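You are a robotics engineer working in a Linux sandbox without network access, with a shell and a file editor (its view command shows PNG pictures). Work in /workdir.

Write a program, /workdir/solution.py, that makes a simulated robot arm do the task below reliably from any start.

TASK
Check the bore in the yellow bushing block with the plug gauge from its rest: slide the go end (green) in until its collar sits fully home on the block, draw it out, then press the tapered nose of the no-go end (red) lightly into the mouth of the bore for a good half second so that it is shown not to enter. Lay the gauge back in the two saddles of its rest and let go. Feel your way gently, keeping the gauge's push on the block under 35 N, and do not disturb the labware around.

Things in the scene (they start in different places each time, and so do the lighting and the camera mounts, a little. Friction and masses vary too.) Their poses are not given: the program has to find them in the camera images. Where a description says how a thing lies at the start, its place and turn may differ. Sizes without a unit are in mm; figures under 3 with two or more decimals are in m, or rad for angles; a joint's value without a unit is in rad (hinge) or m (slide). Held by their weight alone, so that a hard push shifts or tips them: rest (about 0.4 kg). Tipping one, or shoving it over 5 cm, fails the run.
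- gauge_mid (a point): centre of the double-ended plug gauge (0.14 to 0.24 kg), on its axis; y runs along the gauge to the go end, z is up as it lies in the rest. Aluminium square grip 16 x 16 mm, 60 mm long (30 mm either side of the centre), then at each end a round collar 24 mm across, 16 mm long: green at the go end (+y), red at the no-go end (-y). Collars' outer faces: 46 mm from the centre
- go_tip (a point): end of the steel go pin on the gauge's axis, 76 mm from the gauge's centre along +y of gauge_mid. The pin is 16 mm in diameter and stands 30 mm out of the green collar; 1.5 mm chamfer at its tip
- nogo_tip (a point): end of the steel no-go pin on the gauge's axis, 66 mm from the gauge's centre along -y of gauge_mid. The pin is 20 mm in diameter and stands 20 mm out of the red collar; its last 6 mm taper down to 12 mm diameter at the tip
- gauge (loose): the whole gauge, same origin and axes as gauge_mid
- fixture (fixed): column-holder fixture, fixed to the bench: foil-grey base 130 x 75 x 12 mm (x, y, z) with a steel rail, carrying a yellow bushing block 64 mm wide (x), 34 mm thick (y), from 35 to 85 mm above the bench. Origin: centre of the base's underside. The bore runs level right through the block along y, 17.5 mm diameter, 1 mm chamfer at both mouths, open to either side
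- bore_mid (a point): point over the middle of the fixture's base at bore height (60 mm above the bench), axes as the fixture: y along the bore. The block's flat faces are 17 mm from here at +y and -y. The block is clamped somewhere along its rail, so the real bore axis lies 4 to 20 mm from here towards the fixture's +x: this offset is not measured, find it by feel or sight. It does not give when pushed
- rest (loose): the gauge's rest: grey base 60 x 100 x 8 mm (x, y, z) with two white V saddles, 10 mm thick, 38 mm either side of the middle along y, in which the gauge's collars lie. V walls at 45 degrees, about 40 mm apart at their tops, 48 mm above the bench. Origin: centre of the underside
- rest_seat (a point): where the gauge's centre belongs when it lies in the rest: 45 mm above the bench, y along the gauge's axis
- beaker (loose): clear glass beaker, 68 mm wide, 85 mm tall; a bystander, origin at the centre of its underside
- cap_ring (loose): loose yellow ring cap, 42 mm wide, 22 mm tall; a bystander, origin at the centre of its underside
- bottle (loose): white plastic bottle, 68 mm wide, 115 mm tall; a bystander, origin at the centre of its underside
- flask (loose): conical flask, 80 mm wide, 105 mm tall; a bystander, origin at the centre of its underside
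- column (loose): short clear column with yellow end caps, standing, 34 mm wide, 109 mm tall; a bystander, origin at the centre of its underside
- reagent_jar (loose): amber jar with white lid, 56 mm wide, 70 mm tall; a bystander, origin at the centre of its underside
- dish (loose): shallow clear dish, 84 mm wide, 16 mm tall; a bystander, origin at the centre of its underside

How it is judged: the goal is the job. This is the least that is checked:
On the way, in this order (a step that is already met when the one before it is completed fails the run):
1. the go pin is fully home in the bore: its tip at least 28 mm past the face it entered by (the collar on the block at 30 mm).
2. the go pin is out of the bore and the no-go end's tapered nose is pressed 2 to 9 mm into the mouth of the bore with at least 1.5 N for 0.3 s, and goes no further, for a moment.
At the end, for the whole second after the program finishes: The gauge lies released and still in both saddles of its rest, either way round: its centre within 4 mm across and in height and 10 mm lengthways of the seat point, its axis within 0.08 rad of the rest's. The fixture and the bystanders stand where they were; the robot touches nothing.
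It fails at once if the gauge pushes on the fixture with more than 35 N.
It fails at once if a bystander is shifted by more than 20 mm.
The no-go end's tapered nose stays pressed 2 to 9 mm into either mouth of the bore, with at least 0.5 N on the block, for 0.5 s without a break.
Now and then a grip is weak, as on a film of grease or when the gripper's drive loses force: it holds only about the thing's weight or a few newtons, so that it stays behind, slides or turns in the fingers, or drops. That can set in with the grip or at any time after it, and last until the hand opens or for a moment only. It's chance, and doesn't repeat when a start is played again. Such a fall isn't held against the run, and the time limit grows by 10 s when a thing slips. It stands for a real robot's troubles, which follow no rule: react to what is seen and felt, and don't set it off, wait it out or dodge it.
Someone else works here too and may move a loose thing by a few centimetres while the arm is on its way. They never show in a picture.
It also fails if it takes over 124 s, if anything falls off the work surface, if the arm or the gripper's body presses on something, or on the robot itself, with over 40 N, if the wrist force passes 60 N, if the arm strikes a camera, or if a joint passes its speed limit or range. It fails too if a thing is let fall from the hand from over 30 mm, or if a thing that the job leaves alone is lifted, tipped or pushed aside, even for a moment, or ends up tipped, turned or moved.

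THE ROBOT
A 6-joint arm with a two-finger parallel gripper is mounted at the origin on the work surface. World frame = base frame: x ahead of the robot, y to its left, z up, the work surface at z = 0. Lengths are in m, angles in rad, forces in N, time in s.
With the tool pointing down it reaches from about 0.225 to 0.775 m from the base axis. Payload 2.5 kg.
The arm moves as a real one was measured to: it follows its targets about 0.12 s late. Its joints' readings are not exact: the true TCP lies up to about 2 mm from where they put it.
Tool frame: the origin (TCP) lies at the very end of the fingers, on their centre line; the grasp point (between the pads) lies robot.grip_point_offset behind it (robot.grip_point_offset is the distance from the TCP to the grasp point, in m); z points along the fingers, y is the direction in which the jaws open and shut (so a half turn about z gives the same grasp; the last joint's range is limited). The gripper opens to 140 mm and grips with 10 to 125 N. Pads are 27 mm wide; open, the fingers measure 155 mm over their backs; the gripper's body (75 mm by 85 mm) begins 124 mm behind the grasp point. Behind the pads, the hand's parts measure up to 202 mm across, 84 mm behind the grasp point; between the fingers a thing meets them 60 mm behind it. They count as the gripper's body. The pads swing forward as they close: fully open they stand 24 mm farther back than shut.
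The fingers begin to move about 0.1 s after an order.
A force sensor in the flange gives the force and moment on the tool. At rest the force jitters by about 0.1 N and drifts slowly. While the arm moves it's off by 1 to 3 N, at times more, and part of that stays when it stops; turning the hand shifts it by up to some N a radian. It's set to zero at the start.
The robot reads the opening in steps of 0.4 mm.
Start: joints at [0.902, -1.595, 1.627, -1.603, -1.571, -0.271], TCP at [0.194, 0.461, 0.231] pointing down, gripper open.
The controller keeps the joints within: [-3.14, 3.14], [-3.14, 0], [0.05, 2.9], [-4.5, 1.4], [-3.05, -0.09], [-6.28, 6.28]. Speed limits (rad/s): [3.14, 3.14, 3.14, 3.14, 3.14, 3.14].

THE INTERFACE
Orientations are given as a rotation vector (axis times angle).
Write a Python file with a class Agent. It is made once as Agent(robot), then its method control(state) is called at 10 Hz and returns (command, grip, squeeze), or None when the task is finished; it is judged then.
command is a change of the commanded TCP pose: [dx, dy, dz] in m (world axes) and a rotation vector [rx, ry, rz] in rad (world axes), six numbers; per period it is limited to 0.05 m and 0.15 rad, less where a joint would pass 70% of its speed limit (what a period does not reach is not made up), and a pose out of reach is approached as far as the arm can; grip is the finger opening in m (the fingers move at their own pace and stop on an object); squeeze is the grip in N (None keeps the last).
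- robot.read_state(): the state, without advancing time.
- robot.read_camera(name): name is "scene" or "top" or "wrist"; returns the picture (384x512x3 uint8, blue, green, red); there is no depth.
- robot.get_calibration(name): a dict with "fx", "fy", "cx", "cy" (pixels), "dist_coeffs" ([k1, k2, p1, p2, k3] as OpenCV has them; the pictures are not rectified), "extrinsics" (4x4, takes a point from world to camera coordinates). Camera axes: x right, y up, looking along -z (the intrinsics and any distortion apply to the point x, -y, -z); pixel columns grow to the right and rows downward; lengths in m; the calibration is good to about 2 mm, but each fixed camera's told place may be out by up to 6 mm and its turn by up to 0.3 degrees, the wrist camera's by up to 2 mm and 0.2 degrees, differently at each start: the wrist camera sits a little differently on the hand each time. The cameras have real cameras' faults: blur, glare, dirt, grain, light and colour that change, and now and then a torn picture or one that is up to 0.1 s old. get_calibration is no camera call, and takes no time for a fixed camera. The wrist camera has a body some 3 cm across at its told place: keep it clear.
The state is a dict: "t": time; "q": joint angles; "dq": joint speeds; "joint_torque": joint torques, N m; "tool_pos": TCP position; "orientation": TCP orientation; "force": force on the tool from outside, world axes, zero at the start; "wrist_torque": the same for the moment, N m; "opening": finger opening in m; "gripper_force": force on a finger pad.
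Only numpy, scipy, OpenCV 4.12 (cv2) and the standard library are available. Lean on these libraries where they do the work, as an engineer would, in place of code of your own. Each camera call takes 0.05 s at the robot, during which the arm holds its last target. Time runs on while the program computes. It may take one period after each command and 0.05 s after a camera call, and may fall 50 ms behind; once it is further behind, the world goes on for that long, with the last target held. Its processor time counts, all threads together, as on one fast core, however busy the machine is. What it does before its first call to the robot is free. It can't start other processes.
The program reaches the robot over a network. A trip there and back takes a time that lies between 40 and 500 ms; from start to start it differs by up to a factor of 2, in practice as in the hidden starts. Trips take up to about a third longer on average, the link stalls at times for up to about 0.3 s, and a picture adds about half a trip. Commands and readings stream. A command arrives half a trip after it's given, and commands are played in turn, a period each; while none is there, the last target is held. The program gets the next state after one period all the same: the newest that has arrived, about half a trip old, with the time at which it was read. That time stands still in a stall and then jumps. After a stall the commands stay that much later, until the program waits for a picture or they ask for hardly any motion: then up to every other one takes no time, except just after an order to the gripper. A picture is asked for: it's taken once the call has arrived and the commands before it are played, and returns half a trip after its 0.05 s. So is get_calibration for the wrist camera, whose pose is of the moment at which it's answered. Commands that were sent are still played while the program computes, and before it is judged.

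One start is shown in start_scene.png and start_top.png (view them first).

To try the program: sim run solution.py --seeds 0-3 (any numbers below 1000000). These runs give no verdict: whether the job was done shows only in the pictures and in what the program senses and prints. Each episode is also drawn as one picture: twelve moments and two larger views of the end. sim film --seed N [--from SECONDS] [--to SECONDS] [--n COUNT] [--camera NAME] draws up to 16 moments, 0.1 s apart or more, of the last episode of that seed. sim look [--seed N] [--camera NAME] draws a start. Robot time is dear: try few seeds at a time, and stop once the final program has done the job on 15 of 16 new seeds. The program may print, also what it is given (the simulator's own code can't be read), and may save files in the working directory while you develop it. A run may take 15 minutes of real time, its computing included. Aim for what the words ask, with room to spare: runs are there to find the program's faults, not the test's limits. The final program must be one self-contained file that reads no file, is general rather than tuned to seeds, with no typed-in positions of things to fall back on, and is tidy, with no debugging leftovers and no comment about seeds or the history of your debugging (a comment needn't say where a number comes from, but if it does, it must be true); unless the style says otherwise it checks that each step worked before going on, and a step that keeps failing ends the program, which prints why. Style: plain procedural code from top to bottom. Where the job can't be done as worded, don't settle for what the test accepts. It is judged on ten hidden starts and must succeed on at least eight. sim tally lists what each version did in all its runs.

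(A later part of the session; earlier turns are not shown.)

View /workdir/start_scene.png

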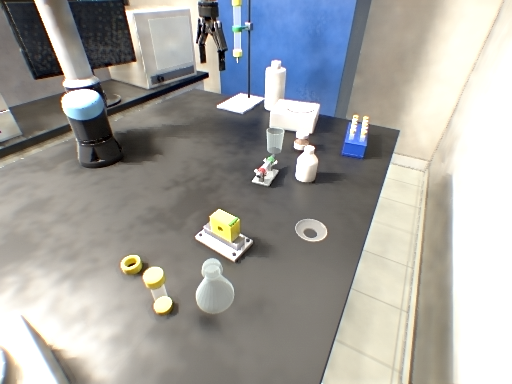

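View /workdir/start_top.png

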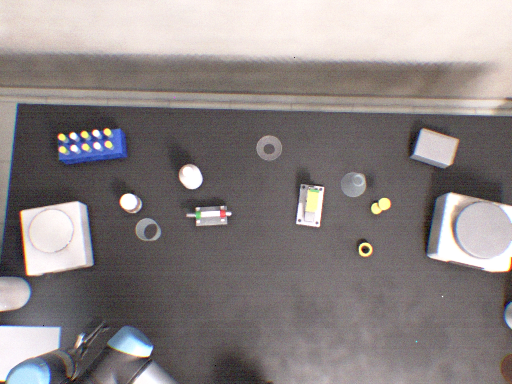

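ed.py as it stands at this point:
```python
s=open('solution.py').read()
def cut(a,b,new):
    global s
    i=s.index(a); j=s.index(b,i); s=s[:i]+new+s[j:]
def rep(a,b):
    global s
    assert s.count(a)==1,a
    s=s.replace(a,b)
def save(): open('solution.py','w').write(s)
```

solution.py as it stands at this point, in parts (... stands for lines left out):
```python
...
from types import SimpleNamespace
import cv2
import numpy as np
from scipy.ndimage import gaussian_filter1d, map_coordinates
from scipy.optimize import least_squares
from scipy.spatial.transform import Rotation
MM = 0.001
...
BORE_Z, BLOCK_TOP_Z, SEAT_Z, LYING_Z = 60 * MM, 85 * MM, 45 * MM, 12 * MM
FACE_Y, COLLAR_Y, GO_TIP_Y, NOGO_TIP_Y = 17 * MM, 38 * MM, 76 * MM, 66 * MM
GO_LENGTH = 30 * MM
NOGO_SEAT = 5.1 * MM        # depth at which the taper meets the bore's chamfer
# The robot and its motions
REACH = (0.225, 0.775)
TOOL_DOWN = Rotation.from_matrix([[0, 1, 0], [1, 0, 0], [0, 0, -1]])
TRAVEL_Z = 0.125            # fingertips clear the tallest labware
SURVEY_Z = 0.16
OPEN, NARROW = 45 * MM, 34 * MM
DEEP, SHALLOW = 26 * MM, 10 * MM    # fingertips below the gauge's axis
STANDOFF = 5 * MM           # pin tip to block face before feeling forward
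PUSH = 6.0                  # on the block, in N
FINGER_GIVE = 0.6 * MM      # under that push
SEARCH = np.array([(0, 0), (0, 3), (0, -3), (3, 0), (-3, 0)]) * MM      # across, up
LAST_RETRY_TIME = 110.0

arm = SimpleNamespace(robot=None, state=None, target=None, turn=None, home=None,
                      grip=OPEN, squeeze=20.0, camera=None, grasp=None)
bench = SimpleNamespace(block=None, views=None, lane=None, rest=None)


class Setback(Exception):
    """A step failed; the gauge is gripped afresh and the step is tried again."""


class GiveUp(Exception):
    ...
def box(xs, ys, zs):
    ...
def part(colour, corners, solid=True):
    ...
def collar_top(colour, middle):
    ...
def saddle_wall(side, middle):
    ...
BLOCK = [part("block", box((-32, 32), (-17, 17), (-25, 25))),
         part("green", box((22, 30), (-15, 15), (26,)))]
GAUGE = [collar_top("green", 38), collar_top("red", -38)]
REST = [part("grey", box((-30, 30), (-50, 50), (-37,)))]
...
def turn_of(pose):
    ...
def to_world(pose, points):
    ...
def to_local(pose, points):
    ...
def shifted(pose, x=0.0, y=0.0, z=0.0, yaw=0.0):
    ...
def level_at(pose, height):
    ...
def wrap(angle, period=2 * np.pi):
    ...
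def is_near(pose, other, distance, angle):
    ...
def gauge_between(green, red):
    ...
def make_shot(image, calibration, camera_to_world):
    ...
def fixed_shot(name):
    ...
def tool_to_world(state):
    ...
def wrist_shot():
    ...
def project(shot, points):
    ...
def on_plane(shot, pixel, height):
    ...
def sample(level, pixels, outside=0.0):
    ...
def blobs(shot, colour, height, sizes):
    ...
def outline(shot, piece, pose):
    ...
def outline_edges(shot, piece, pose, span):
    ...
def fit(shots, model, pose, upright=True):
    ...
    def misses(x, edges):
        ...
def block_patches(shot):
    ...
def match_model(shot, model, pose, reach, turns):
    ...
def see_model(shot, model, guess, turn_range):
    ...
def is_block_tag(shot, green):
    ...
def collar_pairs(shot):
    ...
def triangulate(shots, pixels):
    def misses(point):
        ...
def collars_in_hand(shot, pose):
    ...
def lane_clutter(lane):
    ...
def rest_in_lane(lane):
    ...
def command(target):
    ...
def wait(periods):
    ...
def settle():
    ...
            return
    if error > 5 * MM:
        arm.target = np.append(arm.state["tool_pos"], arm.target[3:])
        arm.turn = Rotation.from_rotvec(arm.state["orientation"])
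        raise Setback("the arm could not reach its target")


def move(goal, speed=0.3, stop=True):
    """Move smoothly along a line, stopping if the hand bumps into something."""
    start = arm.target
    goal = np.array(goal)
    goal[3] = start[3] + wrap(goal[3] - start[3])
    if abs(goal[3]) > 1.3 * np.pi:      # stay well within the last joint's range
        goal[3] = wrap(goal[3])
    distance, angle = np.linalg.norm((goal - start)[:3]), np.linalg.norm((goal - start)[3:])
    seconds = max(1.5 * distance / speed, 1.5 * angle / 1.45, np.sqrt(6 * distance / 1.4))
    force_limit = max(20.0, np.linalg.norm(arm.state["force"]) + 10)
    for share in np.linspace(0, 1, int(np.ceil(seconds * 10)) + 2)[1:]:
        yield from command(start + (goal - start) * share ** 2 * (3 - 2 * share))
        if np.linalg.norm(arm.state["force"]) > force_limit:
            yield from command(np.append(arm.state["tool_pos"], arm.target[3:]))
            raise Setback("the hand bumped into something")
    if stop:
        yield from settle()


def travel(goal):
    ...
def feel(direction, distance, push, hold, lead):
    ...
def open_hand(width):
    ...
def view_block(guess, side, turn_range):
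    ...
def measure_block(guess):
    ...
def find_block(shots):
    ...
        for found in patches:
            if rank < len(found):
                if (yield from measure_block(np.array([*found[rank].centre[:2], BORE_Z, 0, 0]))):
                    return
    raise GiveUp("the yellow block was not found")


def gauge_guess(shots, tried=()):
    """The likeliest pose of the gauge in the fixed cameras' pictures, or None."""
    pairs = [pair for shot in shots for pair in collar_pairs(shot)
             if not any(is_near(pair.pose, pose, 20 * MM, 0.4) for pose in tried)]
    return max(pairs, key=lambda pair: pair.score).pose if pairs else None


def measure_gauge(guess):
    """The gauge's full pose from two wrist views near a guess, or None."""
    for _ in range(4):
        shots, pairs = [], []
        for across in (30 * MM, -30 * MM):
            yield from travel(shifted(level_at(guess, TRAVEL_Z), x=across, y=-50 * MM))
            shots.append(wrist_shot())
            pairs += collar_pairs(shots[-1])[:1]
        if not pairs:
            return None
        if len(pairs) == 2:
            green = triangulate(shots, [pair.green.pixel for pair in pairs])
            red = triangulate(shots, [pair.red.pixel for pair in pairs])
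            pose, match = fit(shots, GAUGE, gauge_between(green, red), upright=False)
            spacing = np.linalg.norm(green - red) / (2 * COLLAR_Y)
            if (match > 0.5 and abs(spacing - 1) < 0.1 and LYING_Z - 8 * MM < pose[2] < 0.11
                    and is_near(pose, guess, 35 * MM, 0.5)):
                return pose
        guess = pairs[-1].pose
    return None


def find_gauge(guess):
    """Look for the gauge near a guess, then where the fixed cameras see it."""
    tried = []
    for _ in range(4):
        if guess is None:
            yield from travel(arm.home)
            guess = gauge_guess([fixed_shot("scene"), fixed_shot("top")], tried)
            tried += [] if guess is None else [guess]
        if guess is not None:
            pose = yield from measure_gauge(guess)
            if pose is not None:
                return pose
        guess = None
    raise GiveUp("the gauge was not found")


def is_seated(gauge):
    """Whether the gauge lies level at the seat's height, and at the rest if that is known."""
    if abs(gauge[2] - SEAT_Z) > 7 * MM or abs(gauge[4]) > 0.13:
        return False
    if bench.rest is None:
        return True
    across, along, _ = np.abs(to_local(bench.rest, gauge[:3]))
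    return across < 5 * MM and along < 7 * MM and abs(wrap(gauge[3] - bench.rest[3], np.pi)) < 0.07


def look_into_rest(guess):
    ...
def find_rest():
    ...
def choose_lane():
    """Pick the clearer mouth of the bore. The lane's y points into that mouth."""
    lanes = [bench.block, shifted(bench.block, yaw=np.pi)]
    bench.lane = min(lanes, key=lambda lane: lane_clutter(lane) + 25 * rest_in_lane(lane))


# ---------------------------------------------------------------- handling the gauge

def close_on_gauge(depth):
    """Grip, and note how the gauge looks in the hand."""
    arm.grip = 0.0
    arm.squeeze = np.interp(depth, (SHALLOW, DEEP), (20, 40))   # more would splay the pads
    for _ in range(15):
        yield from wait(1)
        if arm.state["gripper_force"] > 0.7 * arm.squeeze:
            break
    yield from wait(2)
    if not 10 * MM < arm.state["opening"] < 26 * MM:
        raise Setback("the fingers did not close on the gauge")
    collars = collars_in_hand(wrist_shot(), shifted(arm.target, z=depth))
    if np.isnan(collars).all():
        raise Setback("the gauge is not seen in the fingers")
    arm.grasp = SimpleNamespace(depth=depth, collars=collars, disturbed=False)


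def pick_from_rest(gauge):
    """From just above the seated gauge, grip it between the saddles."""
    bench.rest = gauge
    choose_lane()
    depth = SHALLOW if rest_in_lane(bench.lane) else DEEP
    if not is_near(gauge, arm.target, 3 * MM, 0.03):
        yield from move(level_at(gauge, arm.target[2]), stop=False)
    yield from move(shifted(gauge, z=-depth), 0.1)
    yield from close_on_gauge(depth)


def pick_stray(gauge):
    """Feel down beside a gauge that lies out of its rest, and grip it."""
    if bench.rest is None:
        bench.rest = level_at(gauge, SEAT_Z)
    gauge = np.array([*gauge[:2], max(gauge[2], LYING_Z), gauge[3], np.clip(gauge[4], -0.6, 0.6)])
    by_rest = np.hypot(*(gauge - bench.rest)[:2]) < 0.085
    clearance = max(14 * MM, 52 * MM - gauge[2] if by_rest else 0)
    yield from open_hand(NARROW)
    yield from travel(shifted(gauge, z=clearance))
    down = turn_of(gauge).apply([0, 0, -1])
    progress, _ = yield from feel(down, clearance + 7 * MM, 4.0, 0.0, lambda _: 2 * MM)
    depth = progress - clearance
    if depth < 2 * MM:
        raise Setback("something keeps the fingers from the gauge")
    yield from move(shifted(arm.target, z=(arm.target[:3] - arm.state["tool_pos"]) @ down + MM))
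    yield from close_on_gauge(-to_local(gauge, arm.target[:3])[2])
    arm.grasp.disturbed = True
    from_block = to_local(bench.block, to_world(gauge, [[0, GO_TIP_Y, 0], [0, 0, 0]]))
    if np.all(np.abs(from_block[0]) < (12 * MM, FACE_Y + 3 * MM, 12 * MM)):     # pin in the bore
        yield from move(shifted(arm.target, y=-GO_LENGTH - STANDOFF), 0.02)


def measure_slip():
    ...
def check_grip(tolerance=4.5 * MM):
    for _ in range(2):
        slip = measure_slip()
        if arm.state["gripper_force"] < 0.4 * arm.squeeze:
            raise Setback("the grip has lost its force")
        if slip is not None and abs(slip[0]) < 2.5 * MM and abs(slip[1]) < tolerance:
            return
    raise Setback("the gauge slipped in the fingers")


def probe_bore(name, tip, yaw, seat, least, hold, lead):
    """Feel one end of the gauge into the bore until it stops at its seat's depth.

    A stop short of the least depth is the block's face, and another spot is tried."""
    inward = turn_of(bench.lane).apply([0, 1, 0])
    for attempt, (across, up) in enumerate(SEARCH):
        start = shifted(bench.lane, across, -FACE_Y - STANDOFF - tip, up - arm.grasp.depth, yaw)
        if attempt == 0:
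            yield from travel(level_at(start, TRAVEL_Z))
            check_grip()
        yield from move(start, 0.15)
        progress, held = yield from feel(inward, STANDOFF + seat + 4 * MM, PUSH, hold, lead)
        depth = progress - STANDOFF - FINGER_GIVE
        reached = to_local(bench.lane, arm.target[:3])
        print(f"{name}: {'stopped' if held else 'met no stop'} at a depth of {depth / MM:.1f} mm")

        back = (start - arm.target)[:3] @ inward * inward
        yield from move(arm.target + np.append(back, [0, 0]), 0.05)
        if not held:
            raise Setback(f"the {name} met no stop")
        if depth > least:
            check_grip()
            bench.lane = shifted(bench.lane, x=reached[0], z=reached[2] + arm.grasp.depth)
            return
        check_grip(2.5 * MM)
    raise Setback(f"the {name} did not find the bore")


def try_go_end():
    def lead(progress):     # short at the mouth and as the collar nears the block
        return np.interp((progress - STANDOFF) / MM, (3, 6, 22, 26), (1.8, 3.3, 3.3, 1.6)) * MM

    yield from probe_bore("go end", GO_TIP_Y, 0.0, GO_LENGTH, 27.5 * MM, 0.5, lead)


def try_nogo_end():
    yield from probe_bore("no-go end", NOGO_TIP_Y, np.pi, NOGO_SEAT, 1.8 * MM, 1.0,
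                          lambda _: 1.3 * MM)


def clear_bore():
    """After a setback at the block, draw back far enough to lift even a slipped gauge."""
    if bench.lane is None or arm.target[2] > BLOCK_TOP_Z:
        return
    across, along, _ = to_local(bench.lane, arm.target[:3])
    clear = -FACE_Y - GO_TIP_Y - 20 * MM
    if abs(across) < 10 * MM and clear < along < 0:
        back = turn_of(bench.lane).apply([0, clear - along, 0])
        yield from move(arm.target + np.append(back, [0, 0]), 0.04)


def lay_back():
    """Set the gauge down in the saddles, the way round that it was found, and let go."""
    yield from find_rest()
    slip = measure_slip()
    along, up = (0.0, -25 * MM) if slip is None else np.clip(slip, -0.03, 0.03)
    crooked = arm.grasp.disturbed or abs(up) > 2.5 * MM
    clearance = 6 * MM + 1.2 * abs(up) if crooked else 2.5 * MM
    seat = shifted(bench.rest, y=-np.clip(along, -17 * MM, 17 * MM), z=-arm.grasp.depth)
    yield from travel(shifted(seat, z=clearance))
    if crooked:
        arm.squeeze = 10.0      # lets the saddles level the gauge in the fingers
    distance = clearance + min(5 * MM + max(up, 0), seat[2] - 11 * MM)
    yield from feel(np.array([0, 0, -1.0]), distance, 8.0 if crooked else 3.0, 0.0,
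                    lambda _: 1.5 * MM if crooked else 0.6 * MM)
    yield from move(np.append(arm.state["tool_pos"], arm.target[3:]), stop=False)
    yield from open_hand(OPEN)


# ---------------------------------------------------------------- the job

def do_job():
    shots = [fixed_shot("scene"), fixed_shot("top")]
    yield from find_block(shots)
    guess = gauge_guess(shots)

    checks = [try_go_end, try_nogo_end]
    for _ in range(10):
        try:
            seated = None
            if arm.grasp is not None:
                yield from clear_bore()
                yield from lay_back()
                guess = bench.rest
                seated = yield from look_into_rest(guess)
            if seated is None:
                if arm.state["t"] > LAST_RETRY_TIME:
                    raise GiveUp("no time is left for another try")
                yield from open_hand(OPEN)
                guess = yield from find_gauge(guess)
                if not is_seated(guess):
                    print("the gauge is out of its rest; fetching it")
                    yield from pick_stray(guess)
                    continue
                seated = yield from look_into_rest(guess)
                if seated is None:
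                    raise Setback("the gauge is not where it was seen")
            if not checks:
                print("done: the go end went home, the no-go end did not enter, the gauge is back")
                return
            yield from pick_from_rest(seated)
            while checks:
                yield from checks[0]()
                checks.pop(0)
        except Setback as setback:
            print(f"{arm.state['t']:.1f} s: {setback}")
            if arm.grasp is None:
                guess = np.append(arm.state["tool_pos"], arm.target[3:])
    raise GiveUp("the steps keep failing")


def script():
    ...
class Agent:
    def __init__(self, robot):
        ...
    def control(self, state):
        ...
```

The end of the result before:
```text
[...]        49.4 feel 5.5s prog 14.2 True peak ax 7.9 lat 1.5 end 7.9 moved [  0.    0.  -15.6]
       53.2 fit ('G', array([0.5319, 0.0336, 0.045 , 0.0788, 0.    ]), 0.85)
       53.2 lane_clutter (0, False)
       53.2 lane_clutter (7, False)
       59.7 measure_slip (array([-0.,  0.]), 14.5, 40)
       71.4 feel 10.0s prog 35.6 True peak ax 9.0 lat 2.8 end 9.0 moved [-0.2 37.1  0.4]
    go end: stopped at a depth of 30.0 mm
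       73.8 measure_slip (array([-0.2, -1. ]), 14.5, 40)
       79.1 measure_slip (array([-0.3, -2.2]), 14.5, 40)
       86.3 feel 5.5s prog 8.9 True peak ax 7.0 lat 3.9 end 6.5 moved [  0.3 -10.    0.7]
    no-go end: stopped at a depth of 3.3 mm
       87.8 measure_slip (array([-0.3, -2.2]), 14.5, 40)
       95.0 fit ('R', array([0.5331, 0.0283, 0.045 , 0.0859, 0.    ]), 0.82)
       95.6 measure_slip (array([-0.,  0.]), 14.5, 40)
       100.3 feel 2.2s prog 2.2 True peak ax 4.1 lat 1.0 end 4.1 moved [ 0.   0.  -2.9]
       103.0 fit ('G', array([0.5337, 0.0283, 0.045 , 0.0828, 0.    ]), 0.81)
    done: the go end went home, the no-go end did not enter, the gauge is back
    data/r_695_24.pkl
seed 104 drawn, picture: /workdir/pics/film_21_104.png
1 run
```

```bash
cd /workdir; cat > shots.py <<'E'
import pickle,cv2,numpy as np,sys
I=[]
for d in pickle.load(open(sys.argv[1],'rb'))['shots'][int(sys.argv[2]):int(sys.argv[3])]:
    im=d[1].copy(); cv2.putText(im,d[0],(5,15),0,.5,(0,255,255)); I.append(im)
while len(I)%4: I.append(I[0]*0)
cv2.imwrite('m.png',np.vstack([np.hstack(I[i:i+4]) for i in range(0,len(I),4)]))
E
python3 shots.py data/r_548_69.pkl 9 17; sim film --seed 103 --from 42 --to 44 --n 4 --camera wrist
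```

View /workdir/m.png

```text
picture: /workdir/pics/part_1_103.png
```

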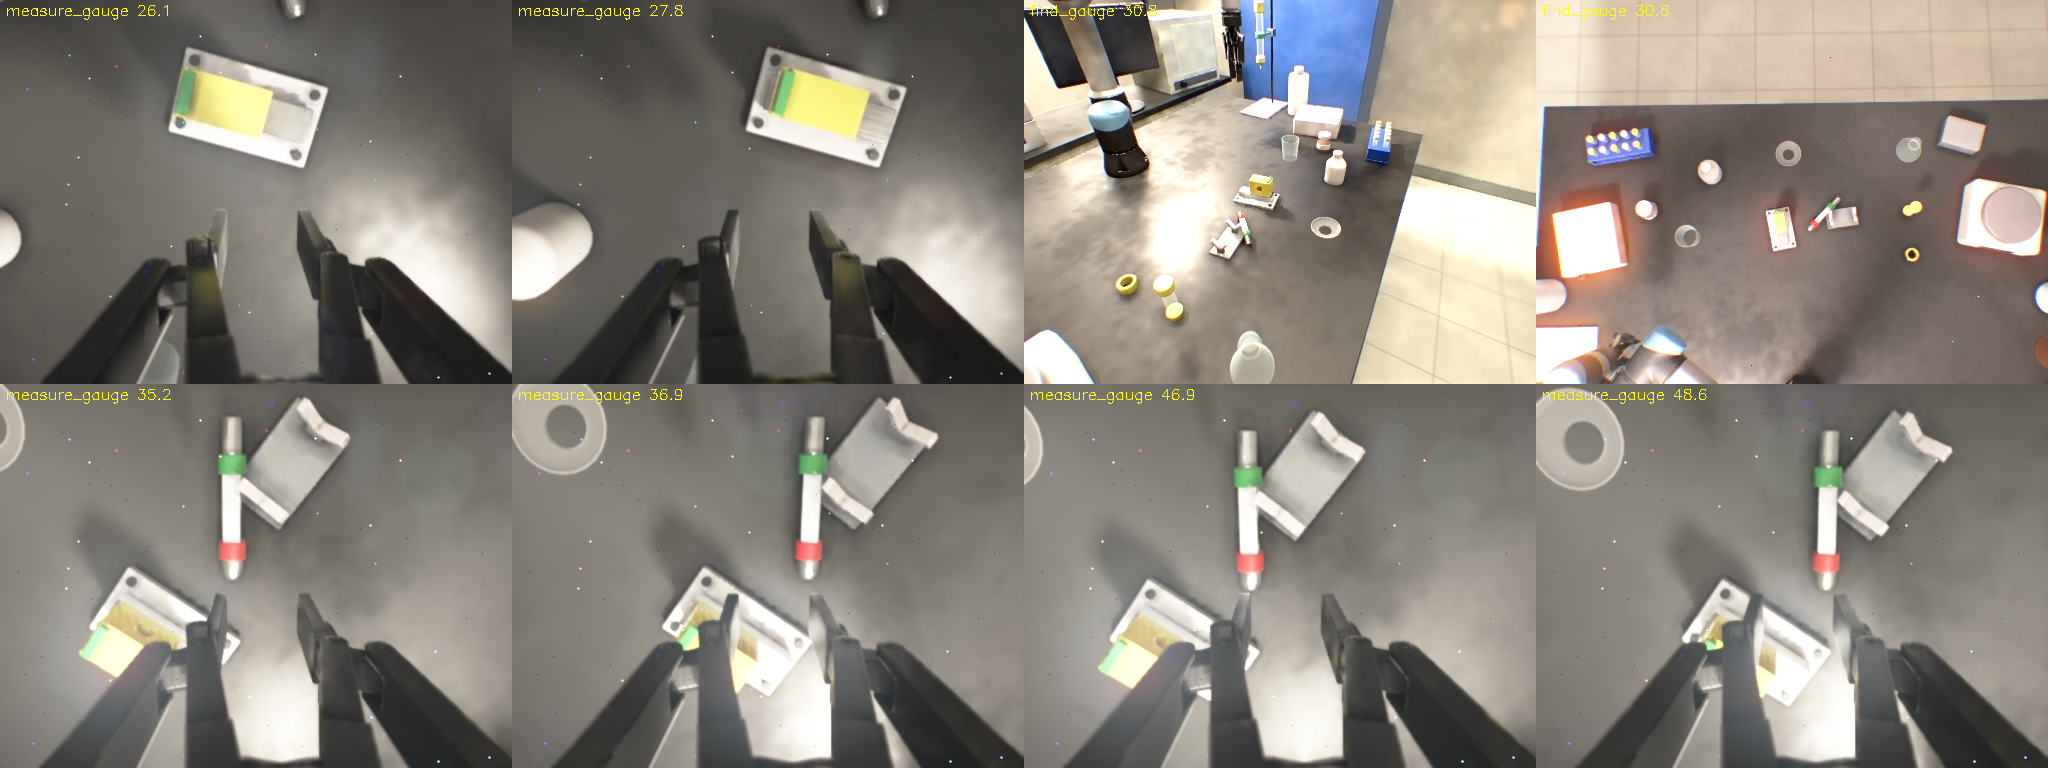

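```bash
cd /workdir; python3 - <<'E'
from ed import *
rep("STANDOFF = 5 * MM ","STANDOFF = 6 * MM ")
rep("NOGO_SEAT, 1.8 * MM","NOGO_SEAT, 1.6 * MM")
rep("bench = SimpleNamespace(block=None, views=None, lane=None, rest=None)","bench = SimpleNamespace(block=None, views=None, lane=None, rest=None, blocked_grips=[])")
rep('''            yield from command(np.append(arm.state["tool_pos"], arm.target[3:]))
            raise Setback("the hand bumped into something")''','''            yield from relieve()
            raise Setback("the hand bumped into something")''')
rep('''def move(goal, speed''','''def relieve():
    """Take the target back to where the arm is, so that it stops pushing."""
    here = np.append(arm.state["tool_pos"], arm.target[3:])
    periods = 1 + int(np.linalg.norm(here - arm.target) / 0.04)
    for target in np.linspace(arm.target, here, periods + 1)[1:]:
        yield from command(target)


def move(goal, speed''')
cut("def gauge_guess(","def is_seated",'''def gauge_guess(shots, tried=()):
    """The likeliest pose of the gauge in the fixed cameras' pictures, or None."""
    pairs = [pair for shot in shots for pair in collar_pairs(shot) if pair.score > 12
             and not any(is_near(pair.pose, pose, 20 * MM, 0.4) for pose in tried)]
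    return max(pairs, key=lambda pair: pair.score).pose if pairs else None


def measure_gauge(guess):
    """The gauge's full pose from two wrist views near a guess, or None."""
    for _ in range(5):
        shots, pairs = [], []
        for across in (30 * MM, -30 * MM):
            yield from travel(shifted(level_at(guess, TRAVEL_Z), x=across, y=-60 * MM))
            shots.append(wrist_shot())
            pairs += collar_pairs(shots[-1])[:1]
            if pairs and not is_near(pairs[-1].pose, guess, 30 * MM, 0.5):
                break
        if not pairs:
            return None
        if len(pairs) == 2:
            green = triangulate(shots, [pair.green.pixel for pair in pairs])
            red = triangulate(shots, [pair.red.pixel for pair in pairs])
            pose, match = fit(shots, GAUGE, gauge_between(green, red), upright=False)
            spacing = np.linalg.norm(green - red) / (2 * COLLAR_Y)
            if match > 0.5 and abs(spacing - 1) < 0.1 and LYING_Z - 8 * MM < pose[2] < 0.11:
                return pose
        guess = pairs[-1].pose
    return None


def find_gauge(guess):
    """Look for the gauge near a guess, then where the fixed cameras see it."""
    tried = []
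    for attempt in range(5):
        if attempt > 0:
            if attempt > 1:
                yield from travel(arm.home)     # out of the cameras' way
            guess = gauge_guess([fixed_shot("scene"), fixed_shot("top")], tried)
            tried += [] if guess is None or attempt == 1 else [guess]
        if guess is not None:
            pose = yield from measure_gauge(guess)
            if pose is not None:
                return pose
    raise GiveUp("the gauge was not found")


''')
rep('def close_on_gauge(depth):\n    """Grip, and note how the gauge looks in the hand."""','def close_on_gauge(depth, along=0.0, crooked=False):\n    """Grip a gauge whose centre is at (along, depth) in the hand, and note how it looks."""')
rep('''    collars = collars_in_hand(wrist_shot(), shifted(arm.target, z=depth))
''','''    if arm.state["gripper_force"] < 0.4 * arm.squeeze:
        raise Setback("the grip has no force")
    collars = collars_in_hand(wrist_shot(), shifted(arm.target, z=depth))
''')
rep("SimpleNamespace(depth=depth, collars=collars, disturbed=False)","SimpleNamespace(depth=depth, along=along, crooked=crooked, collars=collars)")
rep('''    yield from close_on_gauge(depth)

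''','''    yield from close_on_gauge(depth)
    yield from move(shifted(arm.target, z=10 * MM))
    check_grip()

''')
cut("def pick_stray","    from_block =",'''def grip_cost(gauge, along):
    """How much of the fingers' way down at a spot on the grip the rest or fixture takes."""
    fingers = to_world(gauge, box((-26, -21, -16, 16, 21, 26), np.arange(-16, 17, 4) + along / MM, (0,)))
    x, y, _ = np.abs(to_local(bench.rest, fingers)).T
    tall = (x < 27 * MM) & (np.abs(y - COLLAR_Y) < 8 * MM)
    low = (x < 31 * MM) & (y < 51 * MM)
    x, y, _ = np.abs(to_local(bench.block, fingers)).T
    tall |= (x < 75 * MM) & (y < 20 * MM)
    low |= (x < 85 * MM) & (y < 39 * MM)
    return tall.mean() + 0.05 * low.mean() + 0.3 * abs(along) + bench.blocked_grips.count(along)


def pick_stray(gauge):
    """Feel down beside a gauge that lies out of its rest, and grip it."""
    if bench.rest is None:
        bench.rest = level_at(gauge, SEAT_Z)
    by_rest = np.hypot(*(gauge - bench.rest)[:2]) < 0.095
    if by_rest:
        rest = see_model(wrist_shot(), REST, bench.rest, 0.42)
        bench.rest = bench.rest if rest is None else rest
    gauge = np.array([*gauge[:2], max(gauge[2], LYING_Z), gauge[3], np.clip(gauge[4], -0.6, 0.6)])
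    along = min(np.array([0, 7, -7, 14, -14]) * MM, key=lambda spot: grip_cost(gauge, spot))
    clearance = max(14 * MM, 50 * MM - gauge[2] if by_rest else 0)
    yield from open_hand(NARROW)
    yield from travel(shifted(gauge, y=along, z=clearance))
    down = turn_of(gauge).apply([0, 0, -1])
    progress, touched = yield from feel(down, clearance + 7 * MM, 4.0, 0.0, lambda _: 2.2 * MM)
    yield from relieve()
    if progress < clearance:
        bench.blocked_grips.append(along)
        raise Setback("something keeps the fingers from the gauge")
    yield from move(shifted(arm.target, z=MM if touched else 0.0))
    yield from close_on_gauge(-to_local(gauge, arm.target[:3])[2], -along, crooked=True)
''')
cut("def lay_back","# ---------------------------------------------------------------- the job",'''def lay_back():
    """Set the gauge down in the saddles, the way round that it was found, and let go."""
    yield from find_rest()
    slip = measure_slip()
    along, up = (0.0, -25 * MM) if slip is None else np.clip(slip, -0.03, 0.03)
    along = np.clip(along + arm.grasp.along, -17 * MM, 17 * MM)     # the collars stop it there
    crooked = arm.grasp.crooked or abs(up) > 2.5 * MM
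    clearance = 6 * MM + 1.2 * abs(up) if crooked else 2.5 * MM
    seat = shifted(bench.rest, y=-along, z=-arm.grasp.depth)
    yield from travel(shifted(seat, z=clearance))

    distance = clearance + min(5 * MM + max(up, 0), seat[2] - 11 * MM)
    if crooked:
        arm.squeeze = 10.0      # lets the saddles level the gauge in the fingers
    push, lead = (8.0, 1.5 * MM) if crooked else (3.0, 0.6 * MM)
    _, supported = yield from feel(np.array([0, 0, -1.0]), distance, push, 0.0, lambda _: lead)
    yield from relieve()
    if not supported and slip is not None:      # the saddles may have pushed it up a weak grip
        now = measure_slip()
        if now is not None and abs(now[1] - slip[1]) < 2 * MM:
            raise Setback("the rest was not felt under the gauge")
    yield from open_hand(OPEN)


''')
save()
E
(cat solution.py hooks.py inj_drop.py; echo "TICKS=4;WIDTH=.03;COND=lambda st: np.hypot(*(st['tool_pos'][:2]-bench.rest[:2]))>.09") > dev.py; sim run dev.py --seeds 103
(cat solution.py hooks.py inj_drop.py; echo "TICKS=3;WIDTH=.03;COND=lambda st: st['t']>33 and st['tool_pos'][2]<.05 and abs(to_local(bench.lane,st['tool_pos'])[1]+.089)<.003 and abs(to_local(bench.lane,st['tool_pos'])[0])<.01") > dev.py; sim run dev.py --seeds 105
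```

```text
seed 103: ran (124.04 s, 1.02 s of it while the program computed)
  peaks (forces smoothed over 0.04 s; joint_speed as a share of its limit): {'wrist_N': 20.79, 'joint_speed': 0.52}
  printed:
       4.4 fit ('B', array([0.5467, 0.0677, 0.06  , 0.1849, 0.    ]), 0.88)
       6.3 fit ('B', array([0.5471, 0.0674, 0.06  , 0.1865, 0.    ]), 0.89)
       10.7 fit ('B', array([0.548 , 0.0707, 0.06  , 0.1917, 0.    ]), 0.77)
       15.2 fit ('G', array([ 0.5607, -0.1258,  0.0443,  0.1064, -0.0214]), 0.97)
       17.5 fit ('G', array([ 0.5609, -0.125 ,  0.045 ,  0.1008,  0.    ]), 0.85)
       17.5 lane_clutter (1, True)
       17.5 lane_clutter (1, False)
       21.7 measure_slip (array([ 0.1, -0.2]), 14.5, 40)
    INJECT 24.225 [ 0.5427  0.0405  0.125  -1.6334  0.    ]
    25.1 s: the gauge dropped from the fingers
       31.3 fit ('G', array([ 0.5403,  0.0061,  0.01  , -1.3827, -0.0395]), 0.99)
    the gauge is out of its rest; fetching it
       37.8 feel 3.6s prog 13.6 True peak ax 10.3 lat 3.9 end 10.3 moved [ -0.   -0.  -15.2]
    37.9 s: something keeps the fingers from the gauge
       42.5 fit ('G', array([ 0.5403,  0.0062,  0.0101, -1.3802, -0.0396]), 0.99)
    the gauge is out of its rest; fetching it
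       48.7 feel 3.4s prog 13.1 True peak ax 8.6 lat 3.4 end 8.6 moved [ -0.   -0.  -14.9]
    48.9 s: something keeps the fingers from the gauge
       53.5 fit ('G', array([ 0.5402,  0.0061,  0.0097, -1.3817, -0.0622]), 0.97)
    the gauge is out of its rest; fetching it
       59.8 feel 3.6s prog 13.8 True peak ax 9.0 lat 2.7 end 9.0 moved [ -0.   -0.  -15.5]
    59.8 s: something keeps the fingers from the gauge
       64.6 fit ('G', array([ 0.5403,  0.0063,  0.01  , -1.3789, -0.0401]), 0.99)
    the gauge is out of its rest; fetching it
       71.1 feel 3.5s prog 12.8 True peak ax 9.6 lat 3.9 end 9.6 moved [  0.   -0.  -14.7]
    71.2 s: something keeps the fingers from the gauge
       75.7 fit ('G', array([ 0.5401,  0.0061,  0.0095, -1.3805, -0.0568]), 0.96)
    the gauge is out of its rest; fetching it
       82.1 feel 3.8s prog 14.1 True peak ax 6.2 lat 3.9 end 5.7 moved [  0.   -0.  -15.9]
       87.5 fit ('R', array([ 0.5628, -0.1345,  0.045 ,  0.0914,  0.    ]), 0.81)
       88.0 measure_slip (array([ 1.7, -0.9]), 14.5, 20)
       91.4 feel 1.2s prog 2.3 True peak ax 10.4 lat 2.0 end 10.4 moved [-0.   0.  -3.6]
       94.7 fit ('G', array([ 0.5638, -0.1354,  0.045 ,  0.0912,  0.    ]), 0.91)
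       94.7 lane_clutter (1, True)
       94.7 lane_clutter (1, False)
       98.9 measure_slip (array([ 0.1, -0.2]), 14.5, 40)
       104.0 measure_slip (array([-0.4,  0. ]), 14.5, 40)
       115.1 feel 9.5s prog 37.4 True peak ax 10.9 lat 1.9 end 10.9 moved [ 0.  38.8  0. ]
    go end: stopped at a depth of 30.8 mm
       117.3 measure_slip (array([-0.3,  0. ]), 14.5, 40)
       122.4 measure_slip (array([0.4, 0.2]), 14.5, 40)
    data/r_548_69.pkl
seed 103 drawn, picture: /workdir/pics/film_22_103.png
1 run
seed 105: ran (115.76 s, 0.78 s of it while the program computed)
  peaks (forces smoothed over 0.04 s; joint_speed as a share of its limit): {'wrist_N': 17.06, 'joint_speed': 0.44}
  printed:
       4.5 fit ('B', array([0.6703, 0.0479, 0.06  , 0.0173, 0.    ]), 0.96)
       9.1 fit ('B', array([0.6686, 0.0527, 0.06  , 0.0144, 0.    ]), 0.97)
       13.6 fit ('G', array([ 0.4749,  0.0954,  0.0446,  0.0646, -0.0125]), 0.95)
       15.8 fit ('G', array([0.4753, 0.0961, 0.045 , 0.0688, 0.    ]), 0.88)
       15.8 lane_clutter (4, False)
       15.8 lane_clutter (0, False)
       20.0 measure_slip (array([-0.1, -0.5]), 14.5, 40)
       25.1 measure_slip (array([-0.7, -1.7]), 14.5, 40)
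       35.5 feel 8.8s prog 36.7 True peak ax 9.2 lat 1.8 end 9.2 moved [-0.2 38.2  0.2]
    go end: stopped at a depth of 30.1 mm
    INJECT 36.7167 [0.6682 0.1493 0.0342 3.1574 0.    ]
       37.7 measure_slip (array([ -5.6, -51.5]), 0.0, 0)
    37.7 s: the grip has lost its force
    37.8 s: the gauge dropped from the fingers
       42.3 fit ('G', array([ 0.6711,  0.1538,  0.0162, -3.1377,  0.0449]), 0.93)
    the gauge is out of its rest; fetching it
       50.2 feel 5.1s prog 21.1 False peak ax 0.1 lat 1.5 end -0.5 moved [ -0.    0.  -22.7]
       58.1 fit ('R', array([0.4761, 0.0944, 0.045 , 0.0746, 0.    ]), 0.73)
       58.5 measure_slip (array([0.6, 1.1]), 14.9, 22)
       63.2 feel 2.5s prog 6.6 True peak ax 10.9 lat 3.1 end 10.9 moved [-0.   0.  -8.1]
       65.5 fit ('G', array([0.4774, 0.0947, 0.045 , 0.0822, 0.    ]), 0.89)
       65.5 lane_clutter (4, False)
       65.5 lane_clutter (0, False)
       69.8 measure_slip (array([-0.1, -0.5]), 14.5, 40)
       74.8 measure_slip (array([-0.7, -1.7]), 14.5, 40)
       86.0 feel 9.6s prog 36.8 True peak ax 9.4 lat 1.9 end 9.4 moved [-0.3 38.2  0.2]
    go end: stopped at a depth of 30.2 mm
       88.2 measure_slip (array([-0.6, -1.5]), 14.5, 40)
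       93.5 measure_slip (array([0.1, 0. ]), 14.5, 40)
       101.0 feel 6.0s prog 9.4 True peak ax 7.2 lat 2.9 end 7.2 moved [  0.5 -10.5   0.5]
    no-go end: stopped at a depth of 2.8 mm
       102.4 measure_slip (array([ 0.1, -0.2]), 14.5, 40)
       106.6 fit ('R', array([0.4781, 0.0943, 0.045 , 0.0889, 0.    ]), 0.73)
       107.1 measure_slip (array([-0.3, -0.5]), 14.5, 40)
       111.8 feel 2.1s prog 2.3 True peak ax 4.9 lat 1.8 end 4.9 moved [-0.  -0.  -2.9]
       114.2 fit ('G', array([0.4788, 0.0946, 0.045 , 0.0929, 0.    ]), 0.89)
    done: the go end went home, the no-go end did not enter, the gauge is back
    data/r_670_50.pkl
seed 105 drawn, picture: /workdir/pics/film_23_105.png
1 run
```

```bash
cd /workdir; python3 - <<'E'
from ed import *
rep("    if progress < clearance:\n","    if progress < clearance - 3.5 * MM:     # the upper half of the grip is enough to hold\n")
cut("def probe_bore","def try_go_end",'''def draw_out(tip):
    """Draw straight back until the pin's tip stands off the block."""
    along = to_local(bench.lane, arm.target[:3])[1]
    back = turn_of(bench.lane).apply([0, -FACE_Y - STANDOFF - tip - along, 0])
    yield from move(arm.target + np.append(back, [0, 0]), 0.05)


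def probe_bore(name, tip, yaw, seat, least, hold, lead):
    """Feel one end of the gauge into the bore until it stops at its seat's depth.

    A stop short of the least depth is the block's face, and another spot is tried."""
    inward = turn_of(bench.lane).apply([0, 1, 0])
    for attempt, (across, up) in enumerate(SEARCH):
        start = shifted(bench.lane, across, -FACE_Y - STANDOFF - tip, up - arm.grasp.depth, yaw)
        if attempt == 0:
            yield from travel(level_at(start, TRAVEL_Z))
            check_grip()
        yield from move(start, 0.15)
        progress, held = yield from feel(inward, STANDOFF + seat + 4 * MM, PUSH, hold, lead)
        depth = progress - STANDOFF - FINGER_GIVE
        if not held:
            raise Setback(f"the {name} met no stop")
        print(f"the {name} stopped at a depth of {depth / MM:.1f} mm")
        if depth > least:
            across, _, up = to_local(bench.lane, arm.target[:3])
            bench.lane = shifted(bench.lane, x=across, z=up + arm.grasp.depth)
            return
        yield from draw_out(tip)
        check_grip(2.5 * MM)
    raise Setback(f"the {name} did not find the bore")


''')
rep('''                          lambda _: 1.3 * MM)
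''','''                          lambda _: 1.3 * MM)
    check_grip()    # a slide in the fingers would have looked like depth
''')
cut("    clear = -FACE_Y","def lay_back",'''    if abs(across) < 10 * MM and -FACE_Y - GO_TIP_Y - 20 * MM < along < 0:
        yield from draw_out(GO_TIP_Y + 15 * MM)


''')
rep("checks = [try_go_end, try_nogo_end]","checks = [(try_go_end, GO_TIP_Y), (try_nogo_end, NOGO_TIP_Y)]")
rep('''                yield from checks[0]()
                checks.pop(0)
''','''                check, tip = checks[0]
                yield from check()
                checks.pop(0)
                yield from draw_out(tip)
                check_grip()
''')
rep('''            print(f"{arm.state['t']:.1f} s: {setback}")
''','''            print(f"{arm.state['t']:.1f} s: {setback}")
            upset = True
''')
rep('''                yield from clear_bore()
''','''                if upset:
                    yield from clear_bore()
                upset = False
''')
rep("    for _ in range(10):\n        try:","    upset = False\n    for _ in range(10):\n        try:")
save()
E
sed -n '/^def clear_bore/,/^def lay_back/p;/^def do_job/,/^def script/p' solution.py; cat solution.py hooks.py > dev.py; sim run dev.py --seeds 200-207 > b1.txt; grep -v "fit (\|lane_cl\|drawn" b1.txt
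```

```text
def clear_bore():
    """After a setback at the block, draw back far enough to lift even a slipped gauge."""
    if bench.lane is None or arm.target[2] > BLOCK_TOP_Z:
        return
    across, along, _ = to_local(bench.lane, arm.target[:3])
    if abs(across) < 10 * MM and -FACE_Y - GO_TIP_Y - 20 * MM < along < 0:
        yield from draw_out(GO_TIP_Y + 15 * MM)


def lay_back():
def do_job():
    shots = [fixed_shot("scene"), fixed_shot("top")]
    yield from find_block(shots)
    guess = gauge_guess(shots)

    checks = [(try_go_end, GO_TIP_Y), (try_nogo_end, NOGO_TIP_Y)]
    upset = False
    for _ in range(10):
        try:
            seated = None
            if arm.grasp is not None:
                if upset:
                    yield from clear_bore()
                upset = False
                yield from lay_back()
                guess = bench.rest
                seated = yield from look_into_rest(guess)
            if seated is None:
                if arm.state["t"] > LAST_RETRY_TIME:
                    raise GiveUp("no time is left for another try")
                yield from open_hand(OPEN)
                guess = yield from find_gauge(guess)
                if not is_seated(guess):
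                    print("the gauge is out of its rest; fetching it")
                    yield from pick_stray(guess)
                    continue
                seated = yield from look_into_rest(guess)
                if seated is None:
                    raise Setback("the gauge is not where it was seen")
            if not checks:
                print("done: the go end went home, the no-go end did not enter, the gauge is back")
                return
            yield from pick_from_rest(seated)
            while checks:
                check, tip = checks[0]
                yield from check()
                checks.pop(0)
                yield from draw_out(tip)
                check_grip()
        except Setback as setback:
            print(f"{arm.state['t']:.1f} s: {setback}")
            upset = True
            if arm.grasp is None:
                guess = np.append(arm.state["tool_pos"], arm.target[3:])
    raise GiveUp("the steps keep failing")


def script():
seed 200: ran (67.29 s, 0.88 s of it while the program computed)
  peaks (forces smoothed over 0.04 s; joint_speed as a share of its limit): {'wrist_N': 9.03, 'joint_speed': 0.44}
  printed:
       23.6 measure_slip (array([-0.2, -0.2]), 14.5, 40)
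       26.5 measure_slip (array([0.1, 0.2]), 14.5, 40)
       37.1 feel 9.0s prog 36.9 True peak ax 9.3 lat 2.5 end 9.2 moved [-0.5 38.3  0.2]
    the go end stopped at a depth of 30.3 mm
       39.2 measure_slip (array([-0.2, -0.2]), 14.5, 40)
       44.4 measure_slip (array([-0.5, -2. ]), 14.5, 40)
       51.8 feel 5.9s prog 9.7 True peak ax 7.0 lat 4.0 end 6.8 moved [  0.7 -10.9   0.8]
    the no-go end stopped at a depth of 3.1 mm
       52.2 measure_slip (array([ 0.9, -2. ]), 14.5, 40)
       53.5 measure_slip (array([-0.2, -1.7]), 14.5, 40)
       59.0 measure_slip (array([-0.2, -0.2]), 14.5, 40)
       63.4 feel 1.9s prog 2.2 True peak ax 3.5 lat 2.1 end 3.5 moved [-0.  -0.  -2.7]
    done: the go end went home, the no-go end did not enter, the gauge is back
    data/r_697_15.pkl
seed 201: ran (69.68 s, 0.88 s of it while the program computed)
  peaks (forces smoothed over 0.04 s; joint_speed as a share of its limit): {'wrist_N': 8.74, 'joint_speed': 0.48}
  printed:
       21.9 measure_slip (array([0.2, 0. ]), 14.5, 40)
       25.1 measure_slip (array([0.3, 0.5]), 14.5, 40)
       36.8 feel 10.1s prog 36.5 True peak ax 9.1 lat 2.7 end 9.1 moved [-0.2 38.   0.4]
    the go end stopped at a depth of 29.9 mm
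       39.2 measure_slip (array([ 0.1, -0.2]), 14.5, 40)
       44.5 measure_slip (array([0.6, 1.5]), 14.5, 40)
       52.4 feel 6.3s prog 9.7 True peak ax 7.1 lat 3.0 end 7.1 moved [  0.4 -10.9   0.5]
    the no-go end stopped at a depth of 3.1 mm
       52.9 measure_slip (array([1.9, 1.2]), 14.5, 40)
       54.6 measure_slip (array([0.7, 1.2]), 14.5, 40)
       60.6 measure_slip (array([0.4, 0.5]), 14.5, 40)
       65.4 feel 2.2s prog 2.3 True peak ax 2.8 lat 1.5 end 2.8 moved [-0.   0.  -2.8]
    done: the go end went home, the no-go end did not enter, the gauge is back
    data/r_716_-20.pkl
seed 202: ran (61.38 s, 0.55 s of it while the program computed)
  peaks (forces smoothed over 0.04 s; joint_speed as a share of its limit): {'wrist_N': 11.26, 'joint_speed': 0.47}
  printed:
       19.8 measure_slip (array([0.1, 0. ]), 14.5, 40)
       22.8 measure_slip (array([-1.1, -4. ]), 14.5, 40)
       32.5 feel 8.0s prog 37.6 True peak ax 11.2 lat 2.3 end 11.2 moved [-0.  39.1 -0.1]
    the go end stopped at a depth of 31.0 mm
       34.5 measure_slip (array([-0.9, -3.7]), 14.5, 40)
       39.5 measure_slip (array([-1. , -2.5]), 14.5, 40)
       46.3 feel 5.3s prog 9.7 True peak ax 7.0 lat 3.7 end 6.8 moved [  0.6 -10.7   0.5]
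    the no-go end stopped at a depth of 3.1 mm
       46.8 measure_slip (array([ 0.5, -0.7]), 14.5, 40)
       48.0 measure_slip (array([-1.2, -3. ]), 14.5, 40)
       53.2 measure_slip (array([-0.2, -0.5]), 14.5, 40)
       57.6 feel 2.0s prog 2.4 True peak ax 5.8 lat 1.8 end 5.8 moved [-0.   0.  -2.9]
    done: the go end went home, the no-go end did not enter, the gauge is back
    data/r_503_-124.pkl
seed 203: ran (107.36 s, 1.36 s of it while the program computed)
  peaks (forces smoothed over 0.04 s; joint_speed as a share of its limit): {'wrist_N': 10.17, 'joint_speed': 0.44}
  printed:
       59.1 measure_slip (array([0.1, 0. ]), 14.5, 40)
       62.3 measure_slip (array([0. , 0.5]), 14.5, 40)
       74.3 feel 10.3s prog 36.5 True peak ax 9.7 lat 1.7 end 9.7 moved [-0.1 38.1  0.1]
    the go end stopped at a depth of 29.9 mm
       76.7 measure_slip (array([-0. ,  0.2]), 14.5, 40)
       82.0 measure_slip (array([-0.3, -0.8]), 14.5, 40)
       90.1 feel 6.5s prog 9.5 True peak ax 7.3 lat 4.2 end 7.2 moved [  0.4 -10.7   0.8]
    the no-go end stopped at a depth of 2.9 mm
       90.6 measure_slip (array([1.2, 0. ]), 14.5, 40)
       92.1 measure_slip (array([ 0. , -0.3]), 14.5, 40)
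       98.3 measure_slip (array([0.1, 0.2]), 14.5, 40)
       103.2 feel 2.2s prog 2.2 True peak ax 4.4 lat 1.7 end 4.4 moved [-0.   0.  -2.9]
    done: the go end went home, the no-go end did not enter, the gauge is back
    data/r_619_-95.pkl
seed 204: ran (63.64 s, 0.57 s of it while the program computed)
  peaks (forces smoothed over 0.04 s; joint_speed as a share of its limit): {'wrist_N': 9.6, 'joint_speed': 0.48}
  printed:
       19.8 measure_slip (array([ 0.2, -0.5]), 14.5, 40)
       22.6 measure_slip (array([0.2, 0. ]), 14.5, 40)
       33.1 feel 8.9s prog 37.1 True peak ax 9.9 lat 3.1 end 9.5 moved [-0.3 38.6  0.5]
    the go end stopped at a depth of 30.5 mm
       35.2 measure_slip (array([0.5, 0.2]), 14.5, 40)
       40.3 measure_slip (array([-0. , -0.5]), 14.5, 40)
       47.5 feel 5.6s prog 9.7 True peak ax 7.9 lat 3.7 end 7.4 moved [  0.3 -10.7   0.6]
    the no-go end stopped at a depth of 3.1 mm
       47.9 measure_slip (array([ 1. , -0.7]), 14.5, 40)
       49.3 measure_slip (array([-0. , -0.5]), 14.5, 40)
       55.2 measure_slip (array([ 0.3, -0.2]), 14.5, 40)
       59.7 feel 2.0s prog 2.2 True peak ax 4.0 lat 1.7 end 4.0 moved [-0.   0.  -2.8]
    done: the go end went home, the no-go end did not enter, the gauge is back
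    data/r_658_84.pkl
seed 205: ran (72.41 s, 0.57 s of it while the program computed)
  peaks (forces smoothed over 0.04 s; joint_speed as a share of its limit): {'wrist_N': 8.67, 'joint_speed': 0.45}
  printed:
       22.7 measure_slip (array([-0.1, -0.5]), 14.5, 40)
       28.1 measure_slip (array([-0.2, -0.7]), 14.5, 40)
       40.8 feel 11.1s prog 37.2 True peak ax 9.1 lat 2.5 end 9.1 moved [ 0.1 38.7  0.3]
    the go end stopped at a depth of 30.6 mm
       43.1 measure_slip (array([-0.1, -0.7]), 14.5, 40)
       48.7 measure_slip (array([-0.1, -0.7]), 14.5, 40)
       57.5 feel 7.0s prog 10.3 True peak ax 7.1 lat 3.0 end 6.7 moved [ -0.1 -11.4   0.6]
    the no-go end stopped at a depth of 3.7 mm
       58.0 measure_slip (array([ 0.9, -1.5]), 14.5, 40)
       59.6 measure_slip (array([-0., -1.]), 14.5, 40)
       63.2 measure_slip (array([-0.1, -0.5]), 14.5, 40)
       68.1 feel 2.2s prog 2.2 True peak ax 3.8 lat 2.1 end 3.8 moved [-0.   0.  -2.9]
    done: the go end went home, the no-go end did not enter, the gauge is back
    data/r_687_-148.pkl
seed 206: ran (61.22 s, 0.43 s of it while the program computed)
  peaks (forces smoothed over 0.04 s; joint_speed as a share of its limit): {'wrist_N': 9.31, 'joint_speed': 0.44}
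  printed:
       18.9 measure_slip (array([-0.1, -0.7]), 14.5, 40)
       21.7 measure_slip (array([-0.1, -0.5]), 14.5, 40)
       31.5 feel 8.2s prog 36.7 True peak ax 9.6 lat 2.0 end 9.5 moved [-0.1 38.2  0.3]
    the go end stopped at a depth of 30.1 mm
       33.4 measure_slip (array([-0. , -0.5]), 14.5, 40)
       38.5 measure_slip (array([-0.2, -1. ]), 14.5, 40)
       45.7 feel 5.7s prog 10.0 True peak ax 7.4 lat 4.0 end 7.2 moved [  0.4 -11.3   0.9]
    the no-go end stopped at a depth of 3.4 mm
       46.1 measure_slip (array([ 0.8, -2.5]), 14.5, 40)
       47.4 measure_slip (array([-0.1, -0.7]), 14.5, 40)
       53.1 measure_slip (array([0., 0.]), 14.5, 40)
       57.5 feel 1.8s prog 2.1 True peak ax 2.9 lat 1.7 end 2.8 moved [-0.  -0.  -2.6]
    done: the go end went home, the no-go end did not enter, the gauge is back
    data/r_660_42.pkl
seed 207: ran (64.43 s, 0.76 s of it while the program computed)
  peaks (forces smoothed over 0.04 s; joint_speed as a share of its limit): {'wrist_N': 10.63, 'joint_speed': 0.48}
  printed:
       20.3 measure_slip (array([0.1, 0. ]), 14.5, 40)
       23.4 measure_slip (array([0. , 0.5]), 14.5, 40)
       34.1 feel 9.0s prog 36.9 True peak ax 10.6 lat 1.5 end 10.4 moved [-0.  38.5 -0. ]
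    the go end stopped at a depth of 30.3 mm
       36.2 measure_slip (array([0.2, 0.5]), 14.5, 40)
       41.5 measure_slip (array([0.2, 0. ]), 14.5, 40)
       48.7 feel 5.5s prog 9.2 True peak ax 7.4 lat 3.3 end 7.2 moved [  0.3 -10.3   0.5]
    the no-go end stopped at a depth of 2.6 mm
       49.2 measure_slip (array([1.4, 0.2]), 14.5, 40)
       50.5 measure_slip (array([ 0.3, -0.2]), 14.5, 40)
       56.4 measure_slip (array([0. , 0.5]), 14.5, 40)
       60.5 feel 1.6s prog 1.7 True peak ax 2.9 lat 1.5 end 2.9 moved [-0.  -0.  -2.4]
    done: the go end went home, the no-go end did not enter, the gauge is back
    data/r_584_-12.pkl
8 run
```

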